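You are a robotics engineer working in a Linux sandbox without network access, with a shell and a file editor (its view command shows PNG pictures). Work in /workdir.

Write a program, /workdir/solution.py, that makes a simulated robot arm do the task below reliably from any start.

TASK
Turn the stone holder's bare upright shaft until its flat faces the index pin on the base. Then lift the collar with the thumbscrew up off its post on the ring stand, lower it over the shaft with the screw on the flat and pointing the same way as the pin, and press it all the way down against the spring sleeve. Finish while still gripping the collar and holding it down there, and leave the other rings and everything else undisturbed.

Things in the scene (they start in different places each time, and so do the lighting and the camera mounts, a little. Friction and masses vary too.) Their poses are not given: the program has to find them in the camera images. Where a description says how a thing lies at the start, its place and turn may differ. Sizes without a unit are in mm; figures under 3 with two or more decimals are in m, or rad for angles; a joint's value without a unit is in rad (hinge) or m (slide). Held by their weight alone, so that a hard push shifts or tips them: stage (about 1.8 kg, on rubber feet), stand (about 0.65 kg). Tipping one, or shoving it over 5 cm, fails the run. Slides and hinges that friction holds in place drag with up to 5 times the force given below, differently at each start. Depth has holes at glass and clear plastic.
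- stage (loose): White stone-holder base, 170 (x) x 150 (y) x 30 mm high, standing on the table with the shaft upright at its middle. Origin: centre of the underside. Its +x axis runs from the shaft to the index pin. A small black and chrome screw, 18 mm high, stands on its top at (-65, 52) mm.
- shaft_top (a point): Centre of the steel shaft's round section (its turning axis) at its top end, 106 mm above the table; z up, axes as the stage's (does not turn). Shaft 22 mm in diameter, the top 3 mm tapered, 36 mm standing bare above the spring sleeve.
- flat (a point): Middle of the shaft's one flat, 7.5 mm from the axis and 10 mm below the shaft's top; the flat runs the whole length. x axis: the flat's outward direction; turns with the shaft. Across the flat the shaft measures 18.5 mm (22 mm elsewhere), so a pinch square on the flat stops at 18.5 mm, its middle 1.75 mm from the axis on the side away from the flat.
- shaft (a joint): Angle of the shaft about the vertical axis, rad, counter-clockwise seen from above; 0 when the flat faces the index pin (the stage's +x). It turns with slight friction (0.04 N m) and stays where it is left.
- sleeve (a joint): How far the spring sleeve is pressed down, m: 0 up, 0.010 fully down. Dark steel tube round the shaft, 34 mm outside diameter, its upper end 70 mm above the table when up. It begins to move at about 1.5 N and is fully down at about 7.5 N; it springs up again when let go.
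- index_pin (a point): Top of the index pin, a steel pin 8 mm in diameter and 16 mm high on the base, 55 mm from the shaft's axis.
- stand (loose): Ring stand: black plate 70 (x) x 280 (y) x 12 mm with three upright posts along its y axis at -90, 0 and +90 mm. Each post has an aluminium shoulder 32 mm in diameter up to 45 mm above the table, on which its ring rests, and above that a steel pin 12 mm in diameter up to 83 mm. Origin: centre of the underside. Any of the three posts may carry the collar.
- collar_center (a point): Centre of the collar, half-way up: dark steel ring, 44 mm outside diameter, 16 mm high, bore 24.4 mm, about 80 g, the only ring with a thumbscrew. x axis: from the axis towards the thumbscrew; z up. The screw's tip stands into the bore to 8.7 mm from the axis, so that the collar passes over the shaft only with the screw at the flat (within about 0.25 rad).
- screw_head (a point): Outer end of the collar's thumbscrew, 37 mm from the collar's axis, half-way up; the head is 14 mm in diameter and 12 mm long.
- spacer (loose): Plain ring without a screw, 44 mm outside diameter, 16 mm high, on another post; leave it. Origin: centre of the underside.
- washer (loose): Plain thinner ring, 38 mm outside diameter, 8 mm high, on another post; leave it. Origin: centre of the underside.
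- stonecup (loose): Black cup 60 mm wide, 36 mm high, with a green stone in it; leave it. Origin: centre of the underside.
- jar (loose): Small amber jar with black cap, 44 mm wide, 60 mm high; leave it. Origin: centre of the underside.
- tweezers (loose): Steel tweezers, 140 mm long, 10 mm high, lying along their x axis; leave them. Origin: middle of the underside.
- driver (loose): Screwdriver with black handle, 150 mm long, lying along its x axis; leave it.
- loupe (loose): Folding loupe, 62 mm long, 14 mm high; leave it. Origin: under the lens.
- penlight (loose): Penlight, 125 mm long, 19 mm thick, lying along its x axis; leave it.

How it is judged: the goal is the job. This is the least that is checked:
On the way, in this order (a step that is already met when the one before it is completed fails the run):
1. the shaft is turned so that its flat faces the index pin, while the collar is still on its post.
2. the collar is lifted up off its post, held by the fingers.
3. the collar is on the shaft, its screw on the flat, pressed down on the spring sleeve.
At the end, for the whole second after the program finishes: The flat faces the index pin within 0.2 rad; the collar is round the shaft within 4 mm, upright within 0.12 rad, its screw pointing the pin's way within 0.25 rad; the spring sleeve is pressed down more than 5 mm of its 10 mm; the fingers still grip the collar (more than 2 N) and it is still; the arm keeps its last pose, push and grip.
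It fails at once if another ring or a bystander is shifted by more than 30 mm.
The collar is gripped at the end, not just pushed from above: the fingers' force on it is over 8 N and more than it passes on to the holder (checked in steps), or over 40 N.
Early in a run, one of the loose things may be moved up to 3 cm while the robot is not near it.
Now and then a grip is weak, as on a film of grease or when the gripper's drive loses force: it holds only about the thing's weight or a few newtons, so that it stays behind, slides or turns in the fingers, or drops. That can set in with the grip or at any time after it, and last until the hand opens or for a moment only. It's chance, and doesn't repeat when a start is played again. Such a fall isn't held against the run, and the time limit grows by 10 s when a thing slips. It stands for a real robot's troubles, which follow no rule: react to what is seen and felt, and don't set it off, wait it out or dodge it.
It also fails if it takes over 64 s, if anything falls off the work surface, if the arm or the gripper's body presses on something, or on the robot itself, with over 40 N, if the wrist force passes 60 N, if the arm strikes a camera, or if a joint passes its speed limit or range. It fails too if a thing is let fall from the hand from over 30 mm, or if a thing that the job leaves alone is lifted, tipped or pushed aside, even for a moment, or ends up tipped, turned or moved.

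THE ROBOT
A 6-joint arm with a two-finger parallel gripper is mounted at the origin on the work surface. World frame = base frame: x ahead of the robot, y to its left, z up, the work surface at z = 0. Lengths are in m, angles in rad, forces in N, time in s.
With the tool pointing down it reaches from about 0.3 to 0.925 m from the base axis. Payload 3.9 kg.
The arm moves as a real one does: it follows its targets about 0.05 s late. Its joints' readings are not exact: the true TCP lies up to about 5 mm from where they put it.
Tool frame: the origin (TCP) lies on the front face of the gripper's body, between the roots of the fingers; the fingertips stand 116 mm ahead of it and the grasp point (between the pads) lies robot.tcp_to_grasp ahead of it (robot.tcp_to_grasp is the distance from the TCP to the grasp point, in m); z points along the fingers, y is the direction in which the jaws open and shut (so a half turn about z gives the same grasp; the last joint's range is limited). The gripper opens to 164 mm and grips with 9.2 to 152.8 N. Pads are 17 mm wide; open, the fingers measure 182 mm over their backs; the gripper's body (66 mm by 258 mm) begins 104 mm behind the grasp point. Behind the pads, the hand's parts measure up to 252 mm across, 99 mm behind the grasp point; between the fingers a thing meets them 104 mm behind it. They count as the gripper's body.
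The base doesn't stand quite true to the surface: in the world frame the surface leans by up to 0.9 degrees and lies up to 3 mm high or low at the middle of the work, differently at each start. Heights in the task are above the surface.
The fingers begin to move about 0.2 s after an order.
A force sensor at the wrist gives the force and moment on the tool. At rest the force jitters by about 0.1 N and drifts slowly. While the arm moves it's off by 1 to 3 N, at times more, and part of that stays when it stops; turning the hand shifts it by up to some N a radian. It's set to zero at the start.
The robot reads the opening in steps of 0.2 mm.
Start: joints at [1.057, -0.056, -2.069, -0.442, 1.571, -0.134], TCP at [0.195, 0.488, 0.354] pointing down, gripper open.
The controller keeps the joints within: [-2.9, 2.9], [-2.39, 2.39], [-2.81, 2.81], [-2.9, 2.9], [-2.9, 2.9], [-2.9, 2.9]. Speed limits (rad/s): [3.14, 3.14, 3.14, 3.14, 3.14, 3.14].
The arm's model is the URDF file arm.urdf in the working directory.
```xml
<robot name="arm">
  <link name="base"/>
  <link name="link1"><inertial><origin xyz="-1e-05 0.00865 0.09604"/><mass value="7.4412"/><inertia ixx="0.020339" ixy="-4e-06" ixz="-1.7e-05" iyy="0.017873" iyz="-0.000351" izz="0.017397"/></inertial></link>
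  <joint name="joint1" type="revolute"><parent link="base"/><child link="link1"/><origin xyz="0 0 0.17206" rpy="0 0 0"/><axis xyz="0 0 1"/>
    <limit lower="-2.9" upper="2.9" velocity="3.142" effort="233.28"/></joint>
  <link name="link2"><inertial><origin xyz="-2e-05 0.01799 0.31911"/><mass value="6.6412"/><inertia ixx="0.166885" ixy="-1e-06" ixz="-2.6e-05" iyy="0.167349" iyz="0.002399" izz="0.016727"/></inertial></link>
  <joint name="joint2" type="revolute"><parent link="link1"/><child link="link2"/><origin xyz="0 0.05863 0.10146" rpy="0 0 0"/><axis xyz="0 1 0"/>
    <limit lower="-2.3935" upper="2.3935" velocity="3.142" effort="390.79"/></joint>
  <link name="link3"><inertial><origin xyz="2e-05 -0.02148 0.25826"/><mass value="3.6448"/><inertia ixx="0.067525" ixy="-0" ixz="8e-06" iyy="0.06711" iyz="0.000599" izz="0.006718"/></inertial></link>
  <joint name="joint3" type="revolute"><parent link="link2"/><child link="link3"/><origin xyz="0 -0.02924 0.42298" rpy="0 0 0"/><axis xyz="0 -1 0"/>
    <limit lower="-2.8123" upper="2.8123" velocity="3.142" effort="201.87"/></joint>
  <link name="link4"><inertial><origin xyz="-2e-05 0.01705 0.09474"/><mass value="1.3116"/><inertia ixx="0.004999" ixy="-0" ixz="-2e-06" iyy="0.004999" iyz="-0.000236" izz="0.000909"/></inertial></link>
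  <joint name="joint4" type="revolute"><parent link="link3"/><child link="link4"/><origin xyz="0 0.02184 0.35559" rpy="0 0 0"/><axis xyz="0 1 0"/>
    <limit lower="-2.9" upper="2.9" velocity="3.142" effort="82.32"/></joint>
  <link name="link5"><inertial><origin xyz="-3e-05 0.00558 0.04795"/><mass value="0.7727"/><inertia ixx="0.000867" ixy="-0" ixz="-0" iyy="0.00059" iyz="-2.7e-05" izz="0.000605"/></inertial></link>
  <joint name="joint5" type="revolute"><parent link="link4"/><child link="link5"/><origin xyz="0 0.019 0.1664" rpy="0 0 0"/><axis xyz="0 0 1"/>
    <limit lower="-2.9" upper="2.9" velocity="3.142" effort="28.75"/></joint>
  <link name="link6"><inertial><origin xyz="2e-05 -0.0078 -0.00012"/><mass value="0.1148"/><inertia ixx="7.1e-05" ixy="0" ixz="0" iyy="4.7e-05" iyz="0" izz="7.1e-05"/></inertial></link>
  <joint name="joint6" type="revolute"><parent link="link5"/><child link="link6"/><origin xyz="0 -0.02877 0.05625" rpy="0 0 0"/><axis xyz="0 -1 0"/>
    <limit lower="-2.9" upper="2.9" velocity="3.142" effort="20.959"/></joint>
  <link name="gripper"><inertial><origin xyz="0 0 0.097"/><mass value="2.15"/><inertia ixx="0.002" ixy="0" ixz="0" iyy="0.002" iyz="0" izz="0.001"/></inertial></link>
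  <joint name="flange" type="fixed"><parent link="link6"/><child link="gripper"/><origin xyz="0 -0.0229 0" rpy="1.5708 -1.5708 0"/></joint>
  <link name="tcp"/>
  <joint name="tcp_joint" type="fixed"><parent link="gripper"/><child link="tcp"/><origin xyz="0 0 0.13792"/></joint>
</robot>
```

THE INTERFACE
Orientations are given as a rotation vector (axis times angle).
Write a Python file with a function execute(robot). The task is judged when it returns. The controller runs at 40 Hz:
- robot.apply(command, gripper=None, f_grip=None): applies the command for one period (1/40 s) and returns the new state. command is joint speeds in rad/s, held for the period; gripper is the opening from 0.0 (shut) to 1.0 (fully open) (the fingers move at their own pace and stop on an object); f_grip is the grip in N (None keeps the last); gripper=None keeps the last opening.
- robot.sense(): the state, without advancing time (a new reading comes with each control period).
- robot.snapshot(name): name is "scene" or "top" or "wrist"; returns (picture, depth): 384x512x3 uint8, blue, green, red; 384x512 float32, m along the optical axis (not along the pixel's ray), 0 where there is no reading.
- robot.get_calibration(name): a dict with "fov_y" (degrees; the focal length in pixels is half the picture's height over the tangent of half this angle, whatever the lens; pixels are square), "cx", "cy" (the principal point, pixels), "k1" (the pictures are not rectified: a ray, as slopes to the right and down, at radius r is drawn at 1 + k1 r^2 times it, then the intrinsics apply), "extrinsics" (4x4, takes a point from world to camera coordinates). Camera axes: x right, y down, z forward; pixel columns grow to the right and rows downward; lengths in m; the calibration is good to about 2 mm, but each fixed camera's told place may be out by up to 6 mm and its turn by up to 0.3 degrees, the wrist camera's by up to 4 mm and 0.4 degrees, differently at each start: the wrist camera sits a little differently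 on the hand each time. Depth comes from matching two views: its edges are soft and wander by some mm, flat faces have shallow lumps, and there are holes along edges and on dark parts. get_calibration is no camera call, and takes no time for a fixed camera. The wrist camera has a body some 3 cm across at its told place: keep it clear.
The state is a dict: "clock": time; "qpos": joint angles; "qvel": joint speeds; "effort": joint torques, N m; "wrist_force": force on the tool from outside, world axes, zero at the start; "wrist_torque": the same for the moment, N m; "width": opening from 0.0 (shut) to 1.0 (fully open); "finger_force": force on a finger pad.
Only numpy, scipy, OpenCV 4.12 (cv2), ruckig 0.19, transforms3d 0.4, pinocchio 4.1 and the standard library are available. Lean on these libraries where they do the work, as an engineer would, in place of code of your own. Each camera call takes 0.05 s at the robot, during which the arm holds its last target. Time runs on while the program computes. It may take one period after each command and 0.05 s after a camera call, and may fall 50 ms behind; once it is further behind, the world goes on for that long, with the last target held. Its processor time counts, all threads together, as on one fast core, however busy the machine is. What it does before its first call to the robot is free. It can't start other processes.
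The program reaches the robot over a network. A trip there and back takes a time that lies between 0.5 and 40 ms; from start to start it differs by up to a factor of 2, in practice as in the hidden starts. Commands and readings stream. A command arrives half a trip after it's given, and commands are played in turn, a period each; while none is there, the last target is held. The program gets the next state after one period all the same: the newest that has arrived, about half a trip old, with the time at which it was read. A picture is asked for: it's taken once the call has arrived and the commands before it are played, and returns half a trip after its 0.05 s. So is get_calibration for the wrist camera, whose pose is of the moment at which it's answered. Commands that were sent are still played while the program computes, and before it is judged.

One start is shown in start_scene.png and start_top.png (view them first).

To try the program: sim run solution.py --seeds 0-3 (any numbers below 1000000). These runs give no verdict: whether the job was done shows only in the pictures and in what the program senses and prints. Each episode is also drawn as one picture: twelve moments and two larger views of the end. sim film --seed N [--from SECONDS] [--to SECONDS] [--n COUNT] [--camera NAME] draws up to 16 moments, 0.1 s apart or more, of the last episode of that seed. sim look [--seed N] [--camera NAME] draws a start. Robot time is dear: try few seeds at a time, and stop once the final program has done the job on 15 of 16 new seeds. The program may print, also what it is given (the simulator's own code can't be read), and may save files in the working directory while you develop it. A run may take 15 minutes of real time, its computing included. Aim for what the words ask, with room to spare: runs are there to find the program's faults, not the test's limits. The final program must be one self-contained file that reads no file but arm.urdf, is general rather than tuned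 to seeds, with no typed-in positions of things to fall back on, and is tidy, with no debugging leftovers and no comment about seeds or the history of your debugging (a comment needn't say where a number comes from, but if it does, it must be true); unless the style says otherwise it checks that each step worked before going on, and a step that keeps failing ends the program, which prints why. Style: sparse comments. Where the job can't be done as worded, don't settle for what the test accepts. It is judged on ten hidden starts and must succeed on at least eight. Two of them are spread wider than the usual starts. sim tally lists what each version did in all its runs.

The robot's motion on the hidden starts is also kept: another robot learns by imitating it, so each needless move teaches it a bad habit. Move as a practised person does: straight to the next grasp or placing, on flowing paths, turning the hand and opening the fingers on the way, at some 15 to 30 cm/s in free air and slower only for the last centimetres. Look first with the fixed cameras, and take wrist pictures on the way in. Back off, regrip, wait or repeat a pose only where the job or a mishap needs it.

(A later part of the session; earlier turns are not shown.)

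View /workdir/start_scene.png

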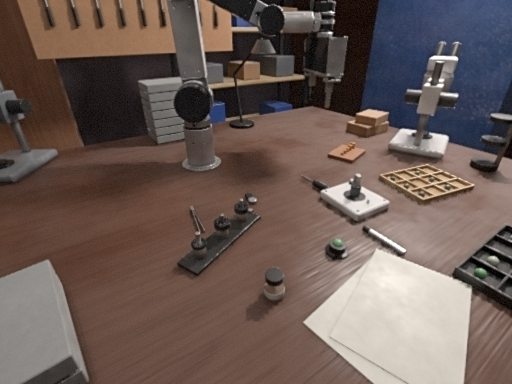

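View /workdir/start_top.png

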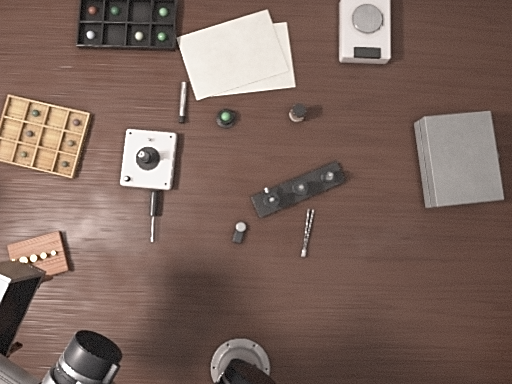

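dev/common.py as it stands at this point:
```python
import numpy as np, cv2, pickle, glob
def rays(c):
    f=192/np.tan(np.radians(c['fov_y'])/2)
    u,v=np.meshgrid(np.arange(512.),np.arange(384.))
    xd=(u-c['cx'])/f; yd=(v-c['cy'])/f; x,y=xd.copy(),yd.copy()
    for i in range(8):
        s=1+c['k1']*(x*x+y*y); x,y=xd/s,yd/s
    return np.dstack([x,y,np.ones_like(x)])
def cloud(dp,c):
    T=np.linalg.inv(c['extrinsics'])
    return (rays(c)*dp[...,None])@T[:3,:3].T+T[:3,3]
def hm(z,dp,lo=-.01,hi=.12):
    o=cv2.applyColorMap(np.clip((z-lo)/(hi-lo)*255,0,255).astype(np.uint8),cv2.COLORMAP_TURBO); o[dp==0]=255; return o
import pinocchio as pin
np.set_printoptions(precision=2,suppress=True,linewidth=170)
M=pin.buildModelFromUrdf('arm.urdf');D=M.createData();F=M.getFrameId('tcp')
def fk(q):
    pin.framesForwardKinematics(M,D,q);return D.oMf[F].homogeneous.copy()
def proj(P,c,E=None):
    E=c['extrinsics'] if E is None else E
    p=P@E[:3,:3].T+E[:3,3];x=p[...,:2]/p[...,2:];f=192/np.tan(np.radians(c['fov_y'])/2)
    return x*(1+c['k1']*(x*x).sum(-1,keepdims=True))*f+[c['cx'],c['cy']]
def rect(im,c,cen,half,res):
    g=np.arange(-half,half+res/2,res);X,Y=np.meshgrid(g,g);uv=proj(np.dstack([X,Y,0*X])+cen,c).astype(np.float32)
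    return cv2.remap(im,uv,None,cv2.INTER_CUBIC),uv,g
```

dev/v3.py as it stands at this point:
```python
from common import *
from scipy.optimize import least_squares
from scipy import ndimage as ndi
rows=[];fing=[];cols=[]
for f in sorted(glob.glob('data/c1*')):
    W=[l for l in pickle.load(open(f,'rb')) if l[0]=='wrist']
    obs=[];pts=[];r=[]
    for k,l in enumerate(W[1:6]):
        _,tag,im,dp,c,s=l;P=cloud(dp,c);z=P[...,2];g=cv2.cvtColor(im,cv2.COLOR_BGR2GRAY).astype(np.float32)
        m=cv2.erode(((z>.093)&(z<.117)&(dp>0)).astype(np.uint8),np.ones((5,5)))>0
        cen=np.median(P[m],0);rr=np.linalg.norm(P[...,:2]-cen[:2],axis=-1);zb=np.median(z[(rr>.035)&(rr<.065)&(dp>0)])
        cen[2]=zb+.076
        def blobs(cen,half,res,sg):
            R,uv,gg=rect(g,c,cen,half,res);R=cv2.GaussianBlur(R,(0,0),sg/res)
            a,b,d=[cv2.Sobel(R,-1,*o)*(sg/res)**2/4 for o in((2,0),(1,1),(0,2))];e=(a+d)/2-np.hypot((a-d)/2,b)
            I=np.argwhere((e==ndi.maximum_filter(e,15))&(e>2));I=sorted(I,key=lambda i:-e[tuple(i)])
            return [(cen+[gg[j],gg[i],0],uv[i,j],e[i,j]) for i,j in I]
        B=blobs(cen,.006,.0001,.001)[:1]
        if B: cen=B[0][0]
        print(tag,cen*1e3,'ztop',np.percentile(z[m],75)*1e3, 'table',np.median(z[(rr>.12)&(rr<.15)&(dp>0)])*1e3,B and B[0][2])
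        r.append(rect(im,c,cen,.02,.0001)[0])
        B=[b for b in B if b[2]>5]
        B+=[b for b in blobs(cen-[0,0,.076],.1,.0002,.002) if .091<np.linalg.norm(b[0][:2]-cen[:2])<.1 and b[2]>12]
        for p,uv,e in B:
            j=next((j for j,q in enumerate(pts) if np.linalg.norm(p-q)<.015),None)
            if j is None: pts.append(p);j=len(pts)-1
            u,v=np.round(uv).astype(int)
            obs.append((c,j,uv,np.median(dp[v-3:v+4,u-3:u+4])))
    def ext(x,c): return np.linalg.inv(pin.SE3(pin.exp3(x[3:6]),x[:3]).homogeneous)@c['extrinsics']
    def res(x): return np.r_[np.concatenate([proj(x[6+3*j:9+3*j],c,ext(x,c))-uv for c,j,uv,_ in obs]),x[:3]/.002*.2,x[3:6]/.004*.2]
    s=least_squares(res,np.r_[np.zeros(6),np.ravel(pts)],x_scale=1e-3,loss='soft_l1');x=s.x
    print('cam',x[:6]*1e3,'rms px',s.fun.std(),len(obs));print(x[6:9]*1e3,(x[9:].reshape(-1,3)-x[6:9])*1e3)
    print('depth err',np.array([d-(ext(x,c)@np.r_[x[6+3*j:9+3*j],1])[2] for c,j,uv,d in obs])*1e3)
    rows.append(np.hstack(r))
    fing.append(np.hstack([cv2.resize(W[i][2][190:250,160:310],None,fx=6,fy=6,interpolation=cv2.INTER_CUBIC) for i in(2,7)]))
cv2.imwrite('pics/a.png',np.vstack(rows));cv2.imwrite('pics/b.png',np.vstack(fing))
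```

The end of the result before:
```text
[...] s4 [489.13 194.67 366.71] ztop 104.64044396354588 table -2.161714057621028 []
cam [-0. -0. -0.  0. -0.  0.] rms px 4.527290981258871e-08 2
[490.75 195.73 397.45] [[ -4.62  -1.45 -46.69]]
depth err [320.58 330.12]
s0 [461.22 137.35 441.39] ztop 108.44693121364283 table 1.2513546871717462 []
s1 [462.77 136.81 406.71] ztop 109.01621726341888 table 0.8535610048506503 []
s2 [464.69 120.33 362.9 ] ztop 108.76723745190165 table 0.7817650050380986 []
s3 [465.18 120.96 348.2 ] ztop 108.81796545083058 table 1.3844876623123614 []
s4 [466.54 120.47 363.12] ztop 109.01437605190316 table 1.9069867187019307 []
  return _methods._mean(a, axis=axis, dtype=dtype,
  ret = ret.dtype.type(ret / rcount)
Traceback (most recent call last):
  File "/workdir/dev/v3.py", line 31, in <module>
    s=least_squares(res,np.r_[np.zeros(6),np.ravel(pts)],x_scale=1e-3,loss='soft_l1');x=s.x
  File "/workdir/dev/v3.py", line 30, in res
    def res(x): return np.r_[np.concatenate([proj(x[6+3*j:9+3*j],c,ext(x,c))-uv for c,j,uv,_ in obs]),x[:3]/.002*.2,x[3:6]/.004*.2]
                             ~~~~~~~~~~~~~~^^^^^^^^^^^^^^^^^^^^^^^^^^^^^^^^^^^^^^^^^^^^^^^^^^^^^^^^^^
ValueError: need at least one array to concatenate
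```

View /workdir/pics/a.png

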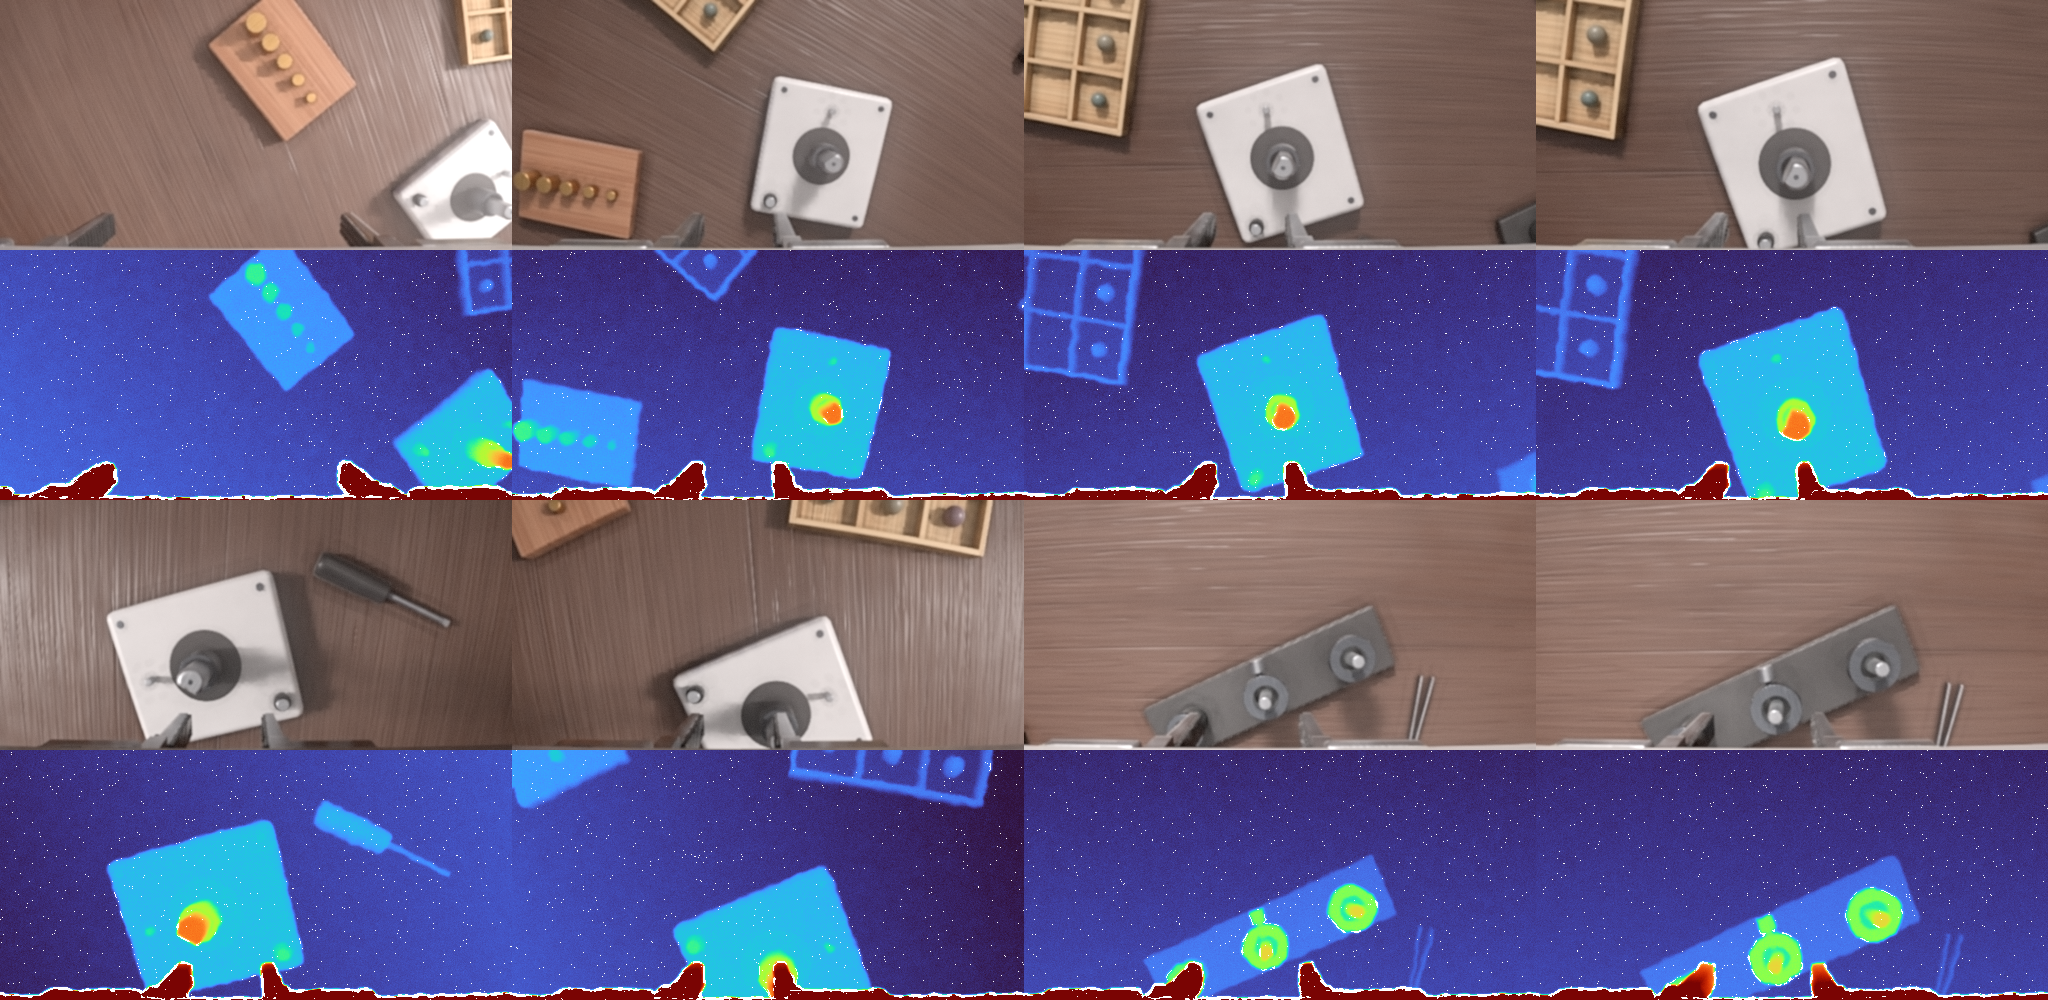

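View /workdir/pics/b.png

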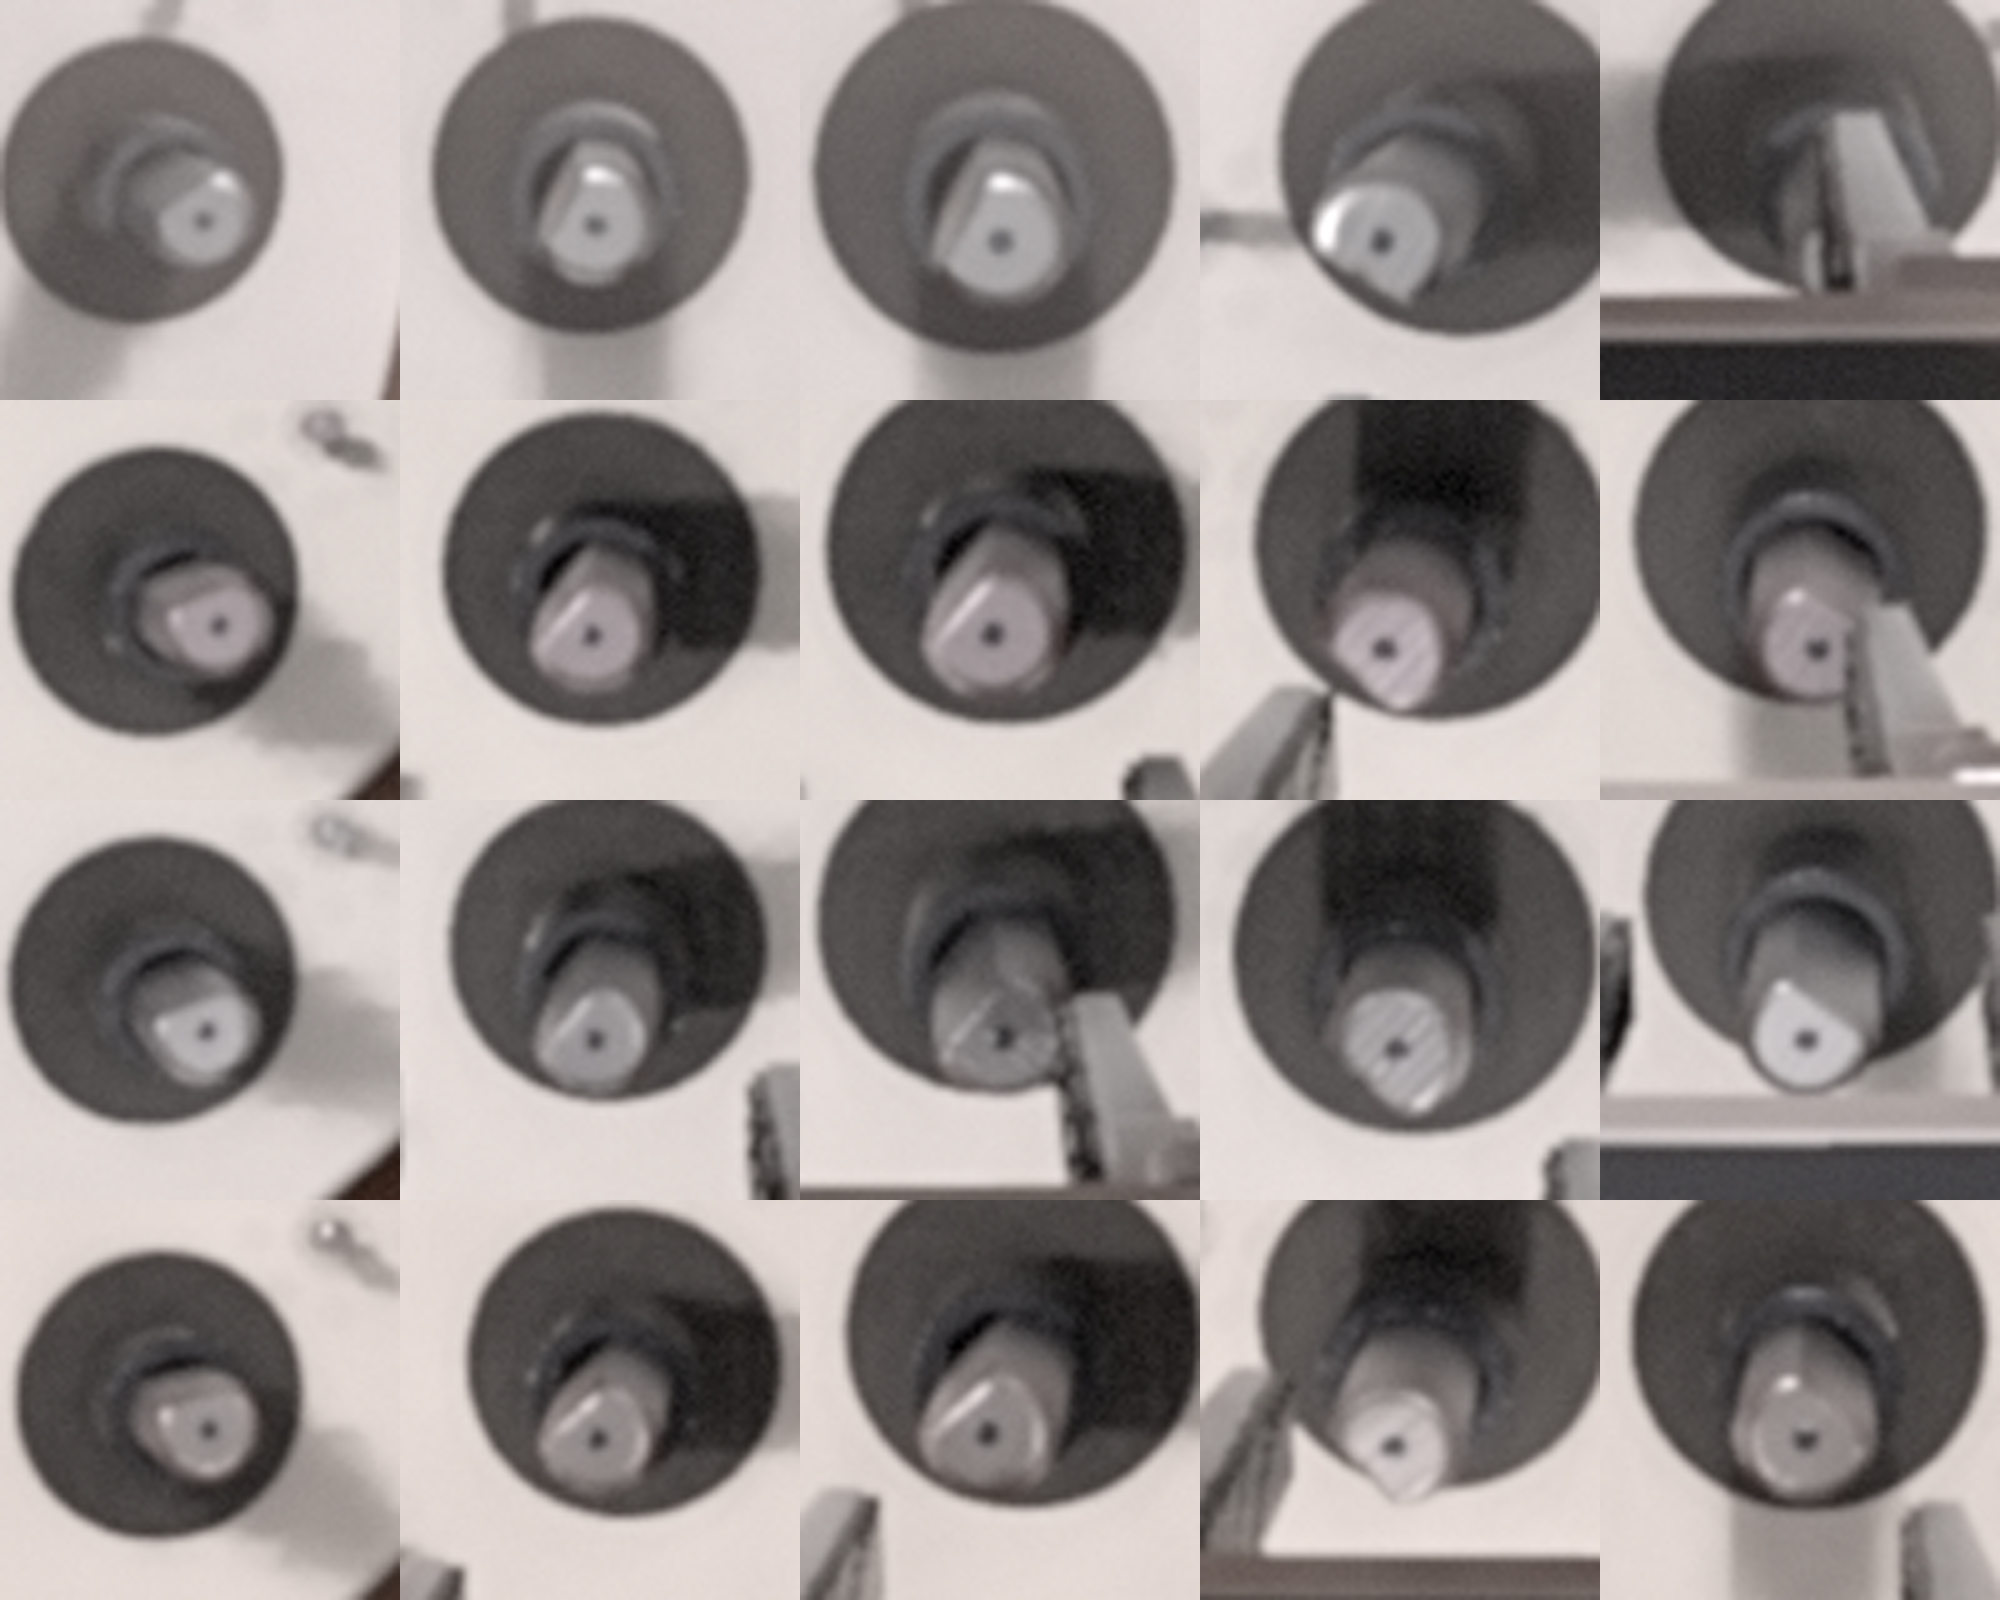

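```bash
cd /workdir; sed -i 's/(rr<.065)&(dp>0)/(rr<.065)\&(dp>0)\&(z<.05)/' dev/v3.py; python dev/v3.py
```

View /workdir/pics/a.png

View /workdir/pics/b.png

```text
s0 [477.98 326.98 104.85] ztop 104.9596267604952 table -0.24388015530829588 11.935425
s1 [508.91 325.39 104.53] ztop 105.13417638117731 table -3.118699402275965 13.493978
s2 [509.42 325.44 104.38] ztop 104.97532327729792 table -3.357125070715339 15.384974
s3 [513.73 325.16 104.77] ztop 105.0873442964492 table -0.979610530369851 18.029978
s4 [503.59 328.47 104.68] ztop 103.62742998170062 table -3.066157101993261 3.7169194
cam [ 1.97 -1.73 -0.4   5.68  2.88  0.14] rms px 0.09558301898984975 10
[480.6  314.18  61.31] [[ 87.76  -7.75  -2.15]
 [ 31.3    8.4   39.29]
 [-17.97 -72.44 -35.31]
 [ 62.51  82.65 -10.14]
 [129.98 -47.83 -89.32]]
depth err [ -18.93   29.43   -3.87   -4.88   -3.86   -5.16   -4.01   -5.04 -147.6  -269.3 ]
s0 [490.23 191.48 104.18] ztop 104.55592367875362 table -1.5483670228487734 14.861843
s1 [498.05 195.73 104.59] ztop 104.88984253331694 table -1.5449837191420235 18.341064
s2 [490.8  191.66 104.46] ztop 104.68209982873755 table -1.6209762077959988 20.34181
s3 [491.04 191.69 104.48] ztop 104.64396486560103 table -1.8952810568262368 23.120905
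s4 [491.13 191.27 104.44] ztop 104.64044396354588 table -2.161714057621028 20.199633
cam [-1.1  -1.   -0.14 -1.3   4.44 -6.55] rms px 1.4429436293750046 15
[491.42 191.81 102.99] [[ 82.39  41.61 -73.44]
 [ 53.91 -74.9  -73.47]
 [-81.86 -41.87 -74.26]]
depth err [-1.3  -0.12 -0.28 -0.24  8.8  -0.17 -1.27 -0.29 -0.34 -1.62 -0.06 -0.17 -0.9  -1.45 -0.41]
s0 [461.52 136.35 107.69] ztop 108.44693121364283 table 1.2513546871717462 17.894278
s1 [460.17 138.01 108.27] ztop 109.01621726341888 table 0.8535610048506503 16.03442
s2 [463.59 120.43 107.98] ztop 108.76723745190165 table 0.7817650050380986 10.958149
s3 [465.78 124.26 108.07] ztop 108.81796545083058 table 1.3844876623123614 20.354958
s4 [467.24 118.67 108.43] ztop 109.01437605190316 table 1.9069867187019307 26.096643
cam [ 2.98  7.83  1.4  -2.17 11.32 15.65] rms px 3.080618770300644 17
[458.01 129.45 125.37] [[  80.8    30.98  -72.45]
 [  41.69  -75.15  -68.25]
 [ -80.8   -31.41  -67.52]
 [  13.18  -13.85   -0.98]
 [  85.65   17.26  -73.39]
 [  17.51 -149.36 -296.31]
 [-117.47   99.64 -239.26]]
depth err [  16.13   19.39   23.92 -204.89   17.21   19.88   24.04   18.27   19.31 -205.55 -323.     16.81   23.62   23.21   20.43   16.17   18.1 ]
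s0 [529.02 115.51 104.25] ztop 104.68609521642786 table -1.9868724076631261 15.561389
s1 [527.8  117.09 104.08] ztop 104.59083362596233 table -2.6517673111266236 17.005293
s2 [528.34 117.48 103.98] ztop 104.80186588759291 table -2.830665802797144 18.099838
s3 [530.24 121.65 103.96] ztop 104.64765879144966 table -2.9219323843991396 23.211731
s4 [532.48 115.04 104.14] ztop 104.5459593842561 table -1.9142875620029587 17.835236
cam [-0.34 -1.47 -0.44  4.9  -2.97 -1.31] rms px 0.14608717227168203 18
[531.4  118.36 105.44] [[ 83.88  38.55 -76.66]
 [ 49.99 -76.55 -77.03]
 [-84.46 -36.98 -76.44]]
depth err [ 1.64 -0.28  0.63  0.84  1.46  0.14 -0.44 -0.69  0.89 -0.04 -0.48  1.51 -0.3  -0.13 -0.23  1.31 -0.33 -0.07]
```

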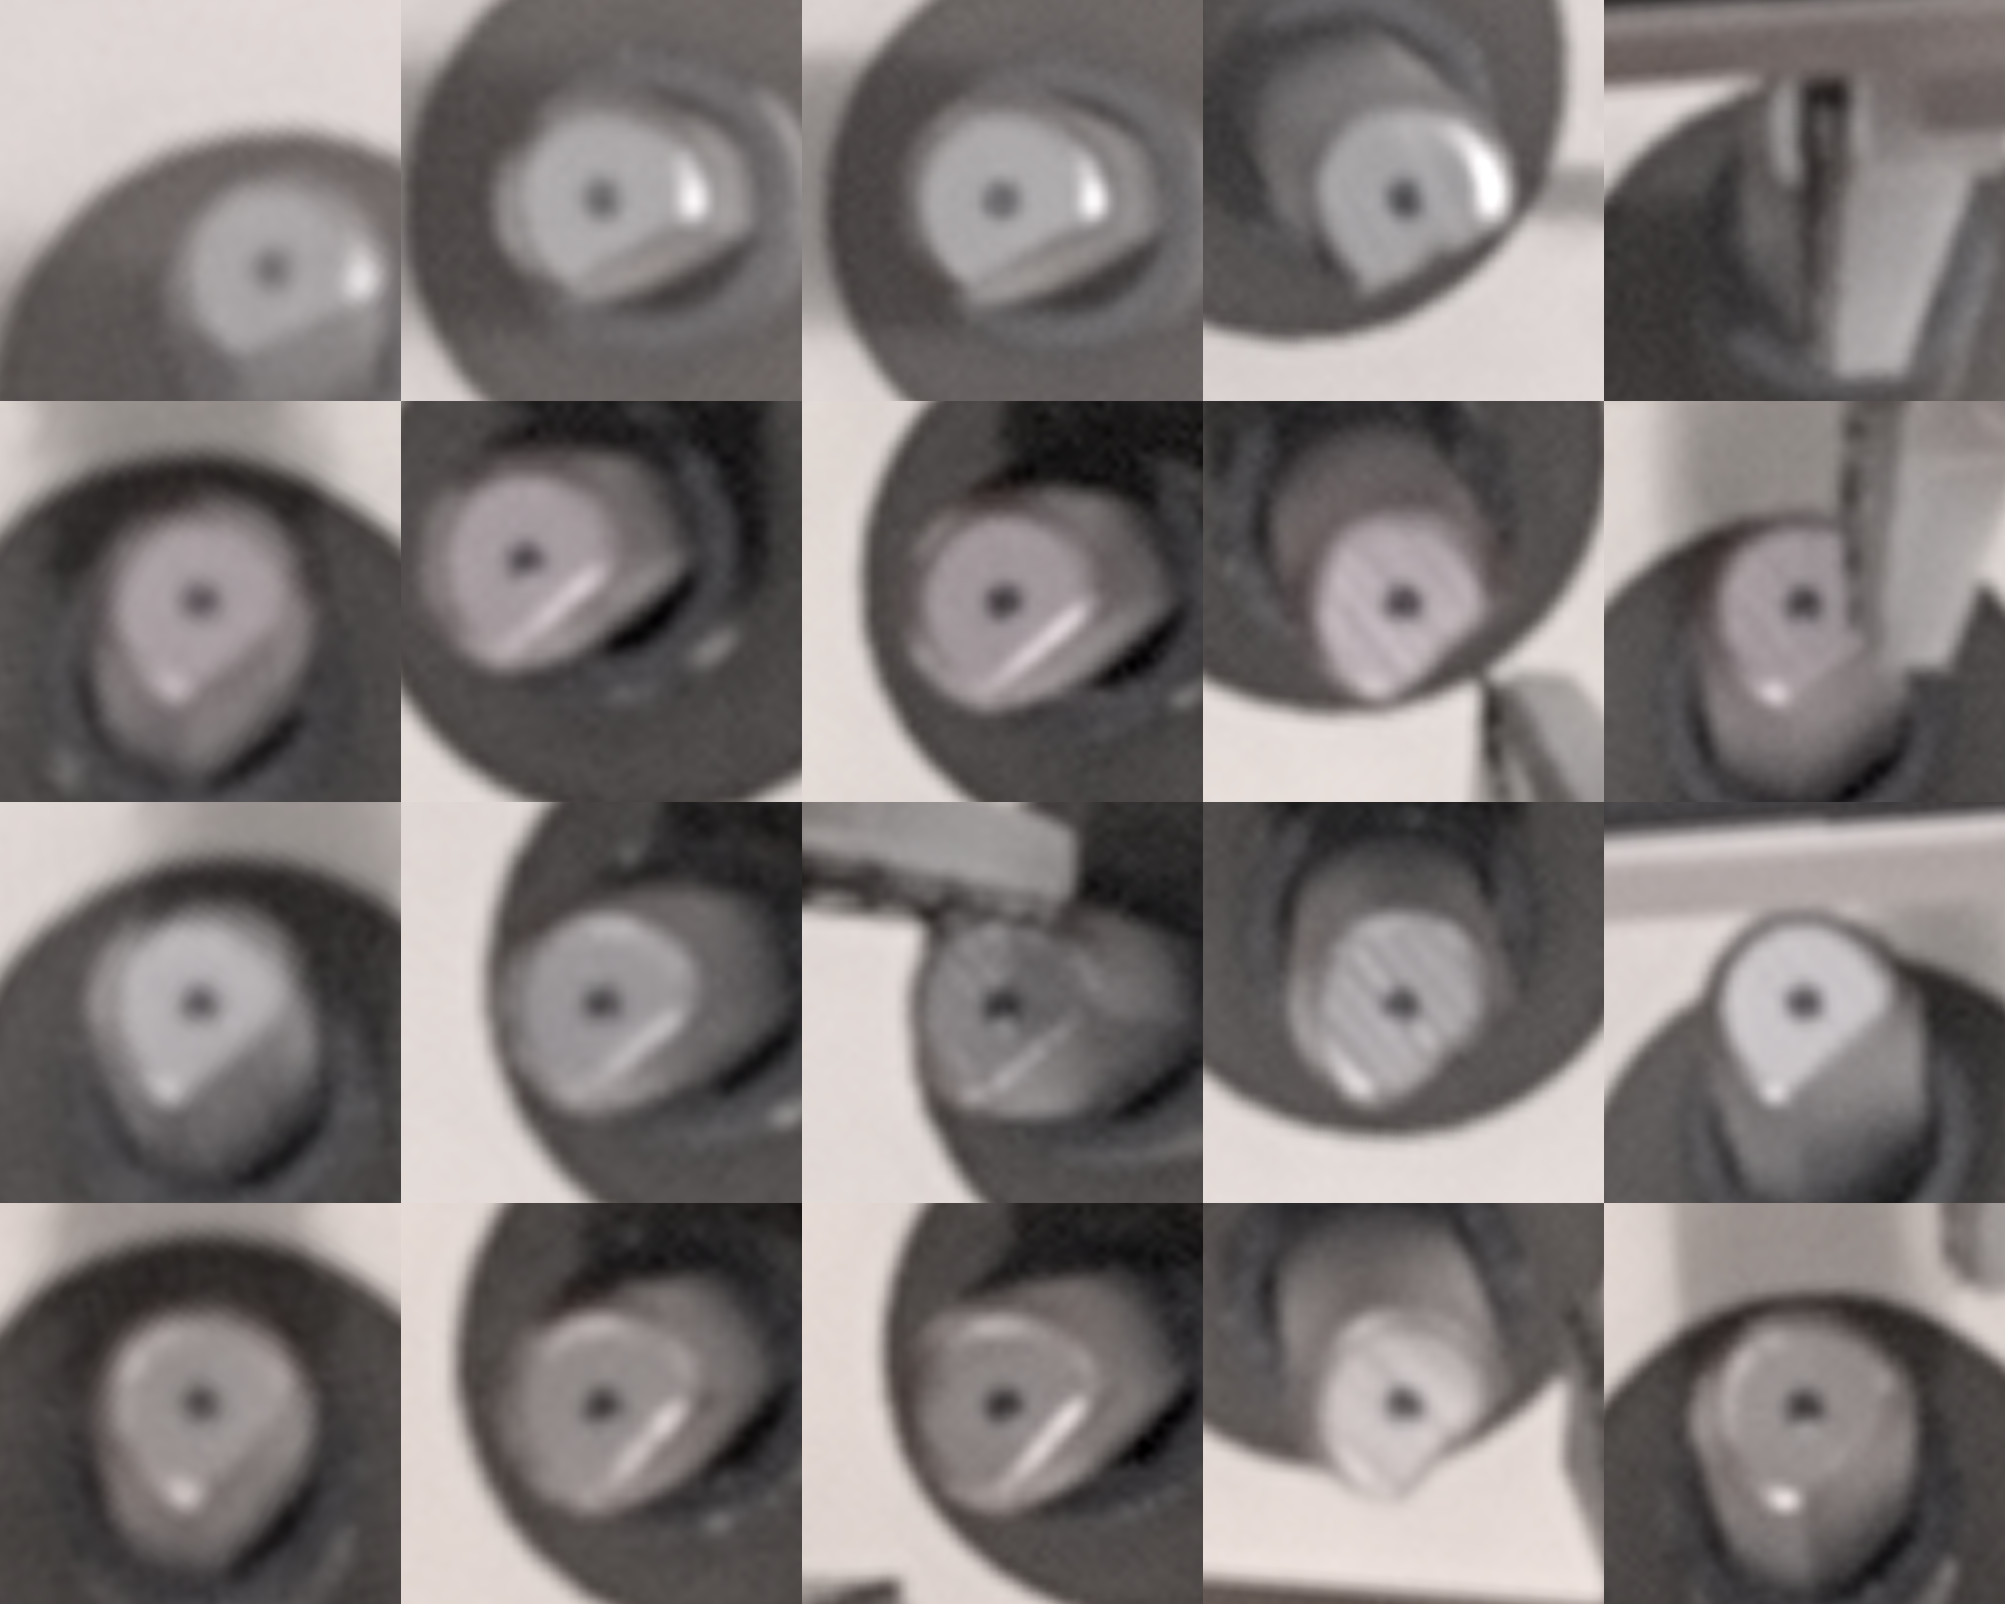

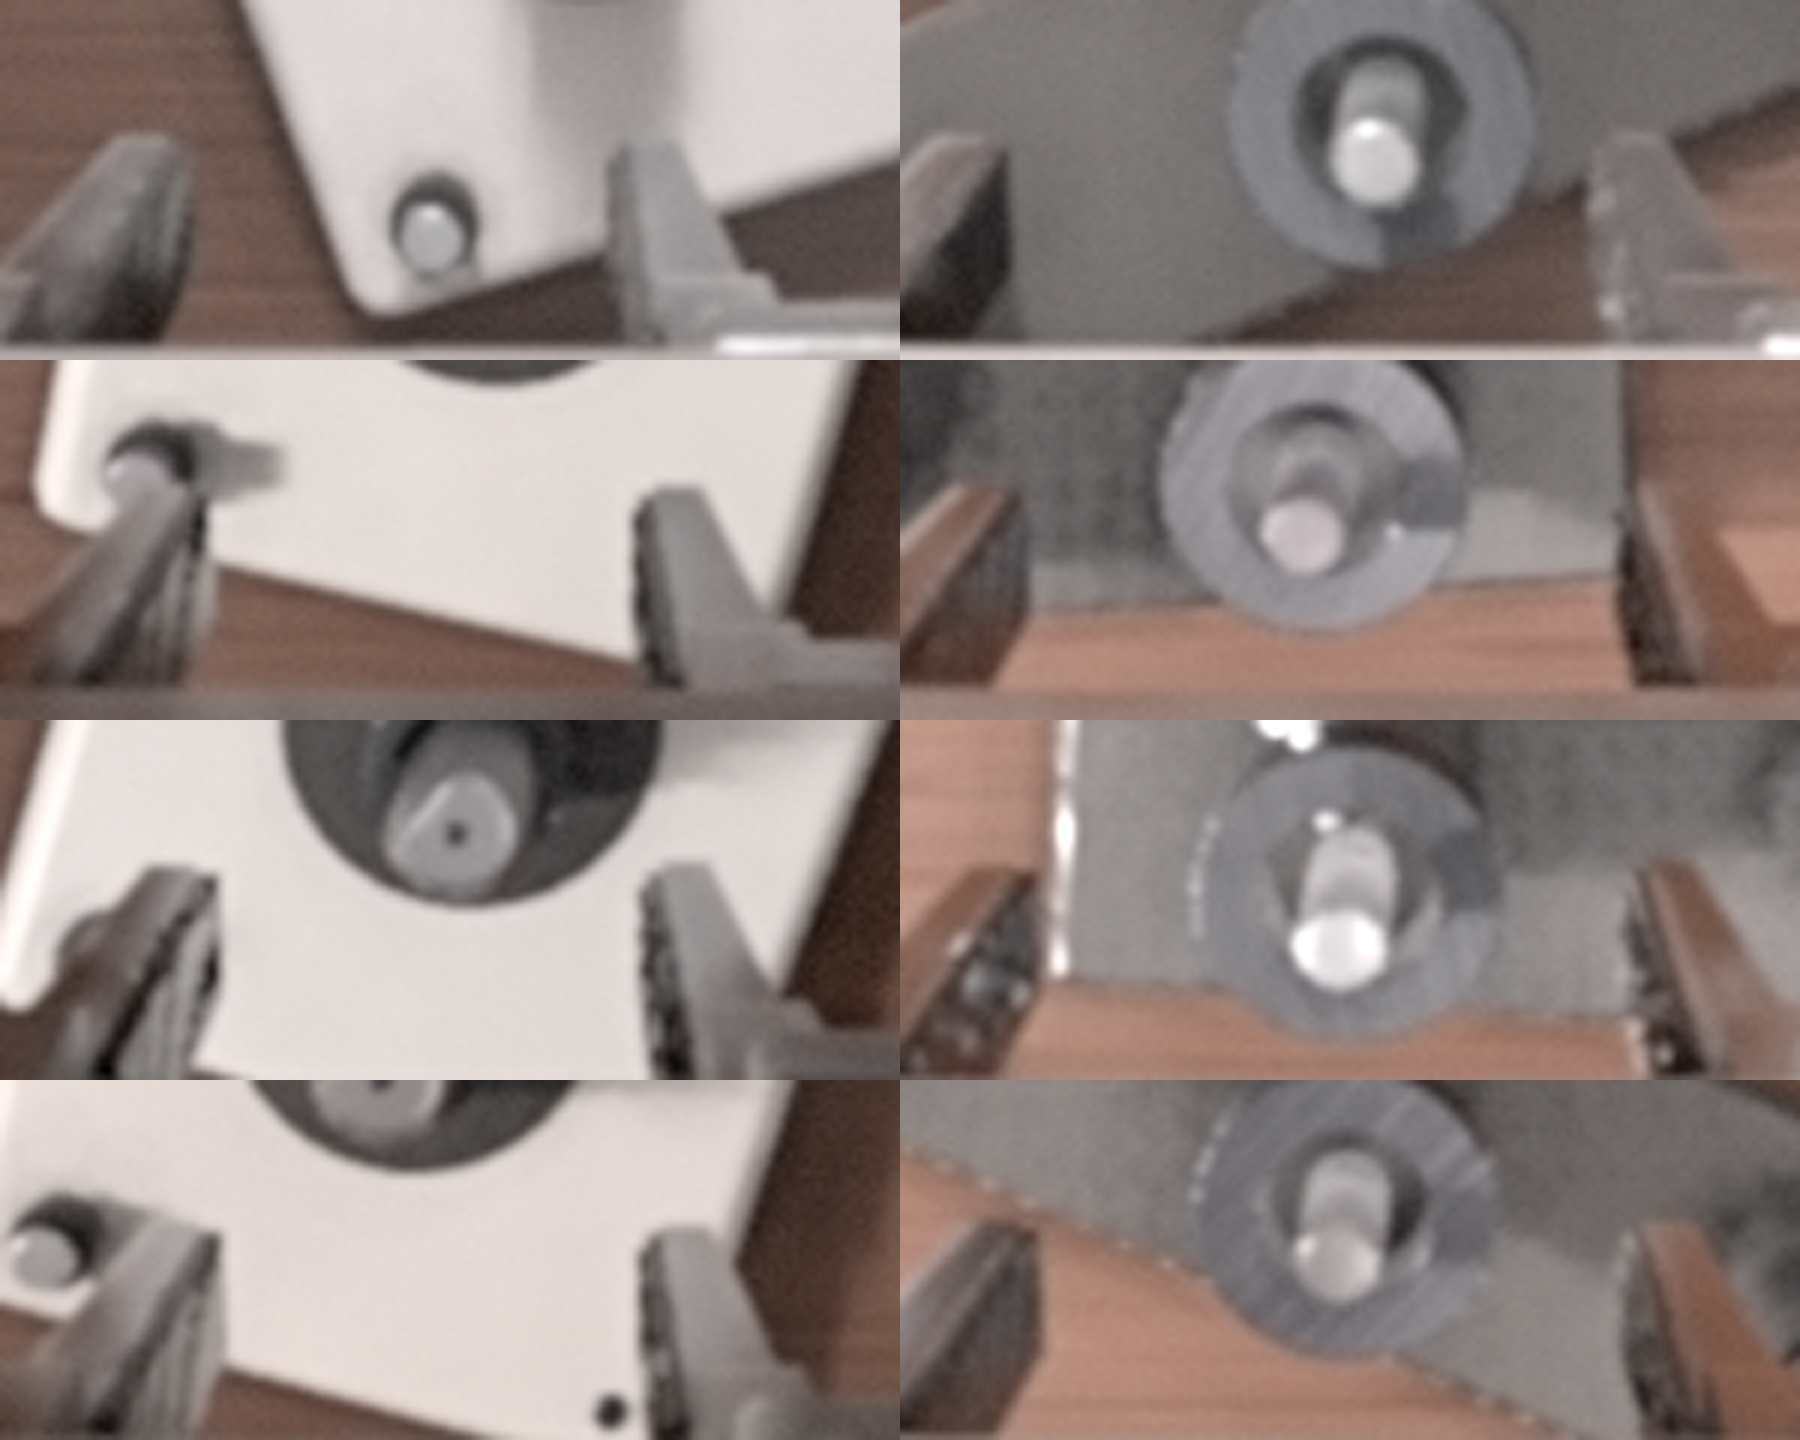

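```bash
cd /workdir; cat > dev/v4.py <<'E'
from common import *
E=[(-2.0,-2.45),(-.25,-.05),(-3.0,.9),(-3.25,.95)]  # tool-frame error from the turned views
can=np.full((900,1600,3),255,np.uint8)
for n,(f,e) in enumerate(zip(sorted(glob.glob('data/c1*')),E)):
    W=[l for l in pickle.load(open(f,'rb')) if l[0]=='wrist'];print(e)
    for _,tag,im,dp,c,s in W:
        T=np.linalg.inv(fk(s['qpos']));P=(cloud(dp,c)[dp>0]@T[:3,:3].T+T[:3,3])*1e3;w=s['width']*82
        P[:,:2]-=e
        o=[]
        for sg in(-1,1):
            Q=P[(P[:,2]>60)&(P[:,2]<125)&(abs(P[:,0])<25)&(abs(sg*P[:,1]-w-5)<18)]
            K=Q[(Q[:,2]>70)&(Q[:,2]<120)]
            o.append([np.median(K[:,0]),np.percentile(K[:,0],75),np.mean(K[:,1])-sg*w,np.percentile(Q[:,2],95)])
            if tag in('start','s1'):
              for p in Q:
                y0=int((p[2]-60)*6)+(450 if tag=='s1' else 0);col=[(255,0,0),(0,160,0),(0,0,255),(0,0,0)][n]
                cv2.circle(can,(int(200+400*(sg+1)+p[0]*10),y0),1,col,-1);cv2.circle(can,(int(550+400*(sg+1)+(sg*p[1]-w)*10),y0),1,col,-1)
        B=P[(P[:,2]<-40)&(abs(P[:,1]-16)<15)&(P[:,0]<60)]
        print('  ',tag,np.mean(o,0),np.median(B,0), np.median(dp[300:330,230:270])*1e3)
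cv2.imwrite('pics/a.png',can)
E
python dev/v4.py
```

View /workdir/pics/a.png

```text
(-2.0, -2.45)
   start [  5.6    7.83   0.2  110.72] [ 33.57  16.07 -58.89] 77.28605
   s0 [  7.72   8.41   0.73 111.42] [ 33.56  16.05 -58.94] 77.342834
   s1 [  7.65   8.28   0.81 112.68] [ 33.53  16.03 -58.88] 77.318596
   s2 [  7.87   8.48   0.82 111.96] [ 33.55  16.02 -58.83] 77.380646
   s3 [  7.67   8.3    1.21 112.16] [ 33.53  16.25 -59.21] 77.053604
   s4 [  7.86   8.59   0.77 112.93] [ 33.57  16.39 -58.95] 76.91992
   c0 [  7.29   8.26   0.85 112.86] [ 33.55  16.07 -58.9 ] 77.41949
   c1 [  7.1    8.22   0.71 113.1 ] [ 33.56  16.02 -58.93] 77.317474
(-0.25, -0.05)
   start [  5.53   7.86   0.48 109.71] [ 33.64  16.   -60.54] 74.19721
   s0 [  7.82   8.44   1.14 110.34] [ 33.62  16.   -60.53] 74.22801
   s1 [  7.84   8.5    1.15 110.12] [ 33.62  16.18 -59.97] 74.353935
   s2 [  8.08   8.65   0.86 110.9 ] [ 33.63  16.02 -60.  ] 74.3021
   s3 [  7.85   8.4    0.92 112.31] [ 33.62  15.81 -60.45] 73.7717
   s4 [  7.99   8.63   0.84 114.77] [ 33.63  16.   -60.53] 74.265656
   c0 [  7.69   8.54   0.91 110.14] [ 33.61  16.   -60.48] 74.28713
   c1 [  7.53   8.53   0.84 111.99] [ 33.62  16.01 -60.58] 74.27369
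(-3.0, 0.9)
   start [  5.6    7.91   0.37 110.85] [ 33.72  16.01 -58.25] 78.56715
   s0 [  7.9    8.52   0.6  111.08] [ 33.72  16.   -58.23] 78.741776
   s1 [  7.82   8.5    0.82 113.17] [ 33.73  16.17 -58.11] 78.00742
   s2 [  7.94   8.62   0.97 114.11] [ 33.71  16.18 -57.7 ] 77.53714
   s3 [  7.98   8.58   0.73 113.47] [ 33.71  16.08 -58.42] 76.77222
   s4 [  7.96   8.56   0.67 112.13] [ 33.71  16.02 -58.17] 78.75256
   c0 [  7.19   8.24   0.86 113.1 ] [ 33.7   15.98 -57.89] 78.7601
   c1 [  7.16   8.25   1.09 114.8 ] [ 33.71  16.01 -58.2 ] 78.7267
(-3.25, 0.95)
   start [  5.94   8.3    0.55 112.48] [ 33.31  16.02 -57.64] 79.82407
   s0 [  7.94   8.59   0.84 112.23] [ 33.31  16.01 -57.64] 79.83191
   s1 [  7.93   8.77   0.73 110.56] [ 33.33  16.06 -57.57] 79.63876
   s2 [  7.62   8.44   0.8  115.58] [ 33.3   16.   -57.53] 79.66935
   s3 [  7.67   8.63   0.71 113.  ] [ 33.29  15.41 -57.77] 78.675835
   s4 [  7.83   8.58   0.82 113.11] [ 33.28  15.99 -57.65] 79.91849
   c0 [  7.54   8.26   0.59 113.91] [ 33.29  15.97 -57.61] 79.867256
   c1 [  7.48   8.22   0.52 114.75] [ 33.3   16.01 -57.65] 79.6735
```

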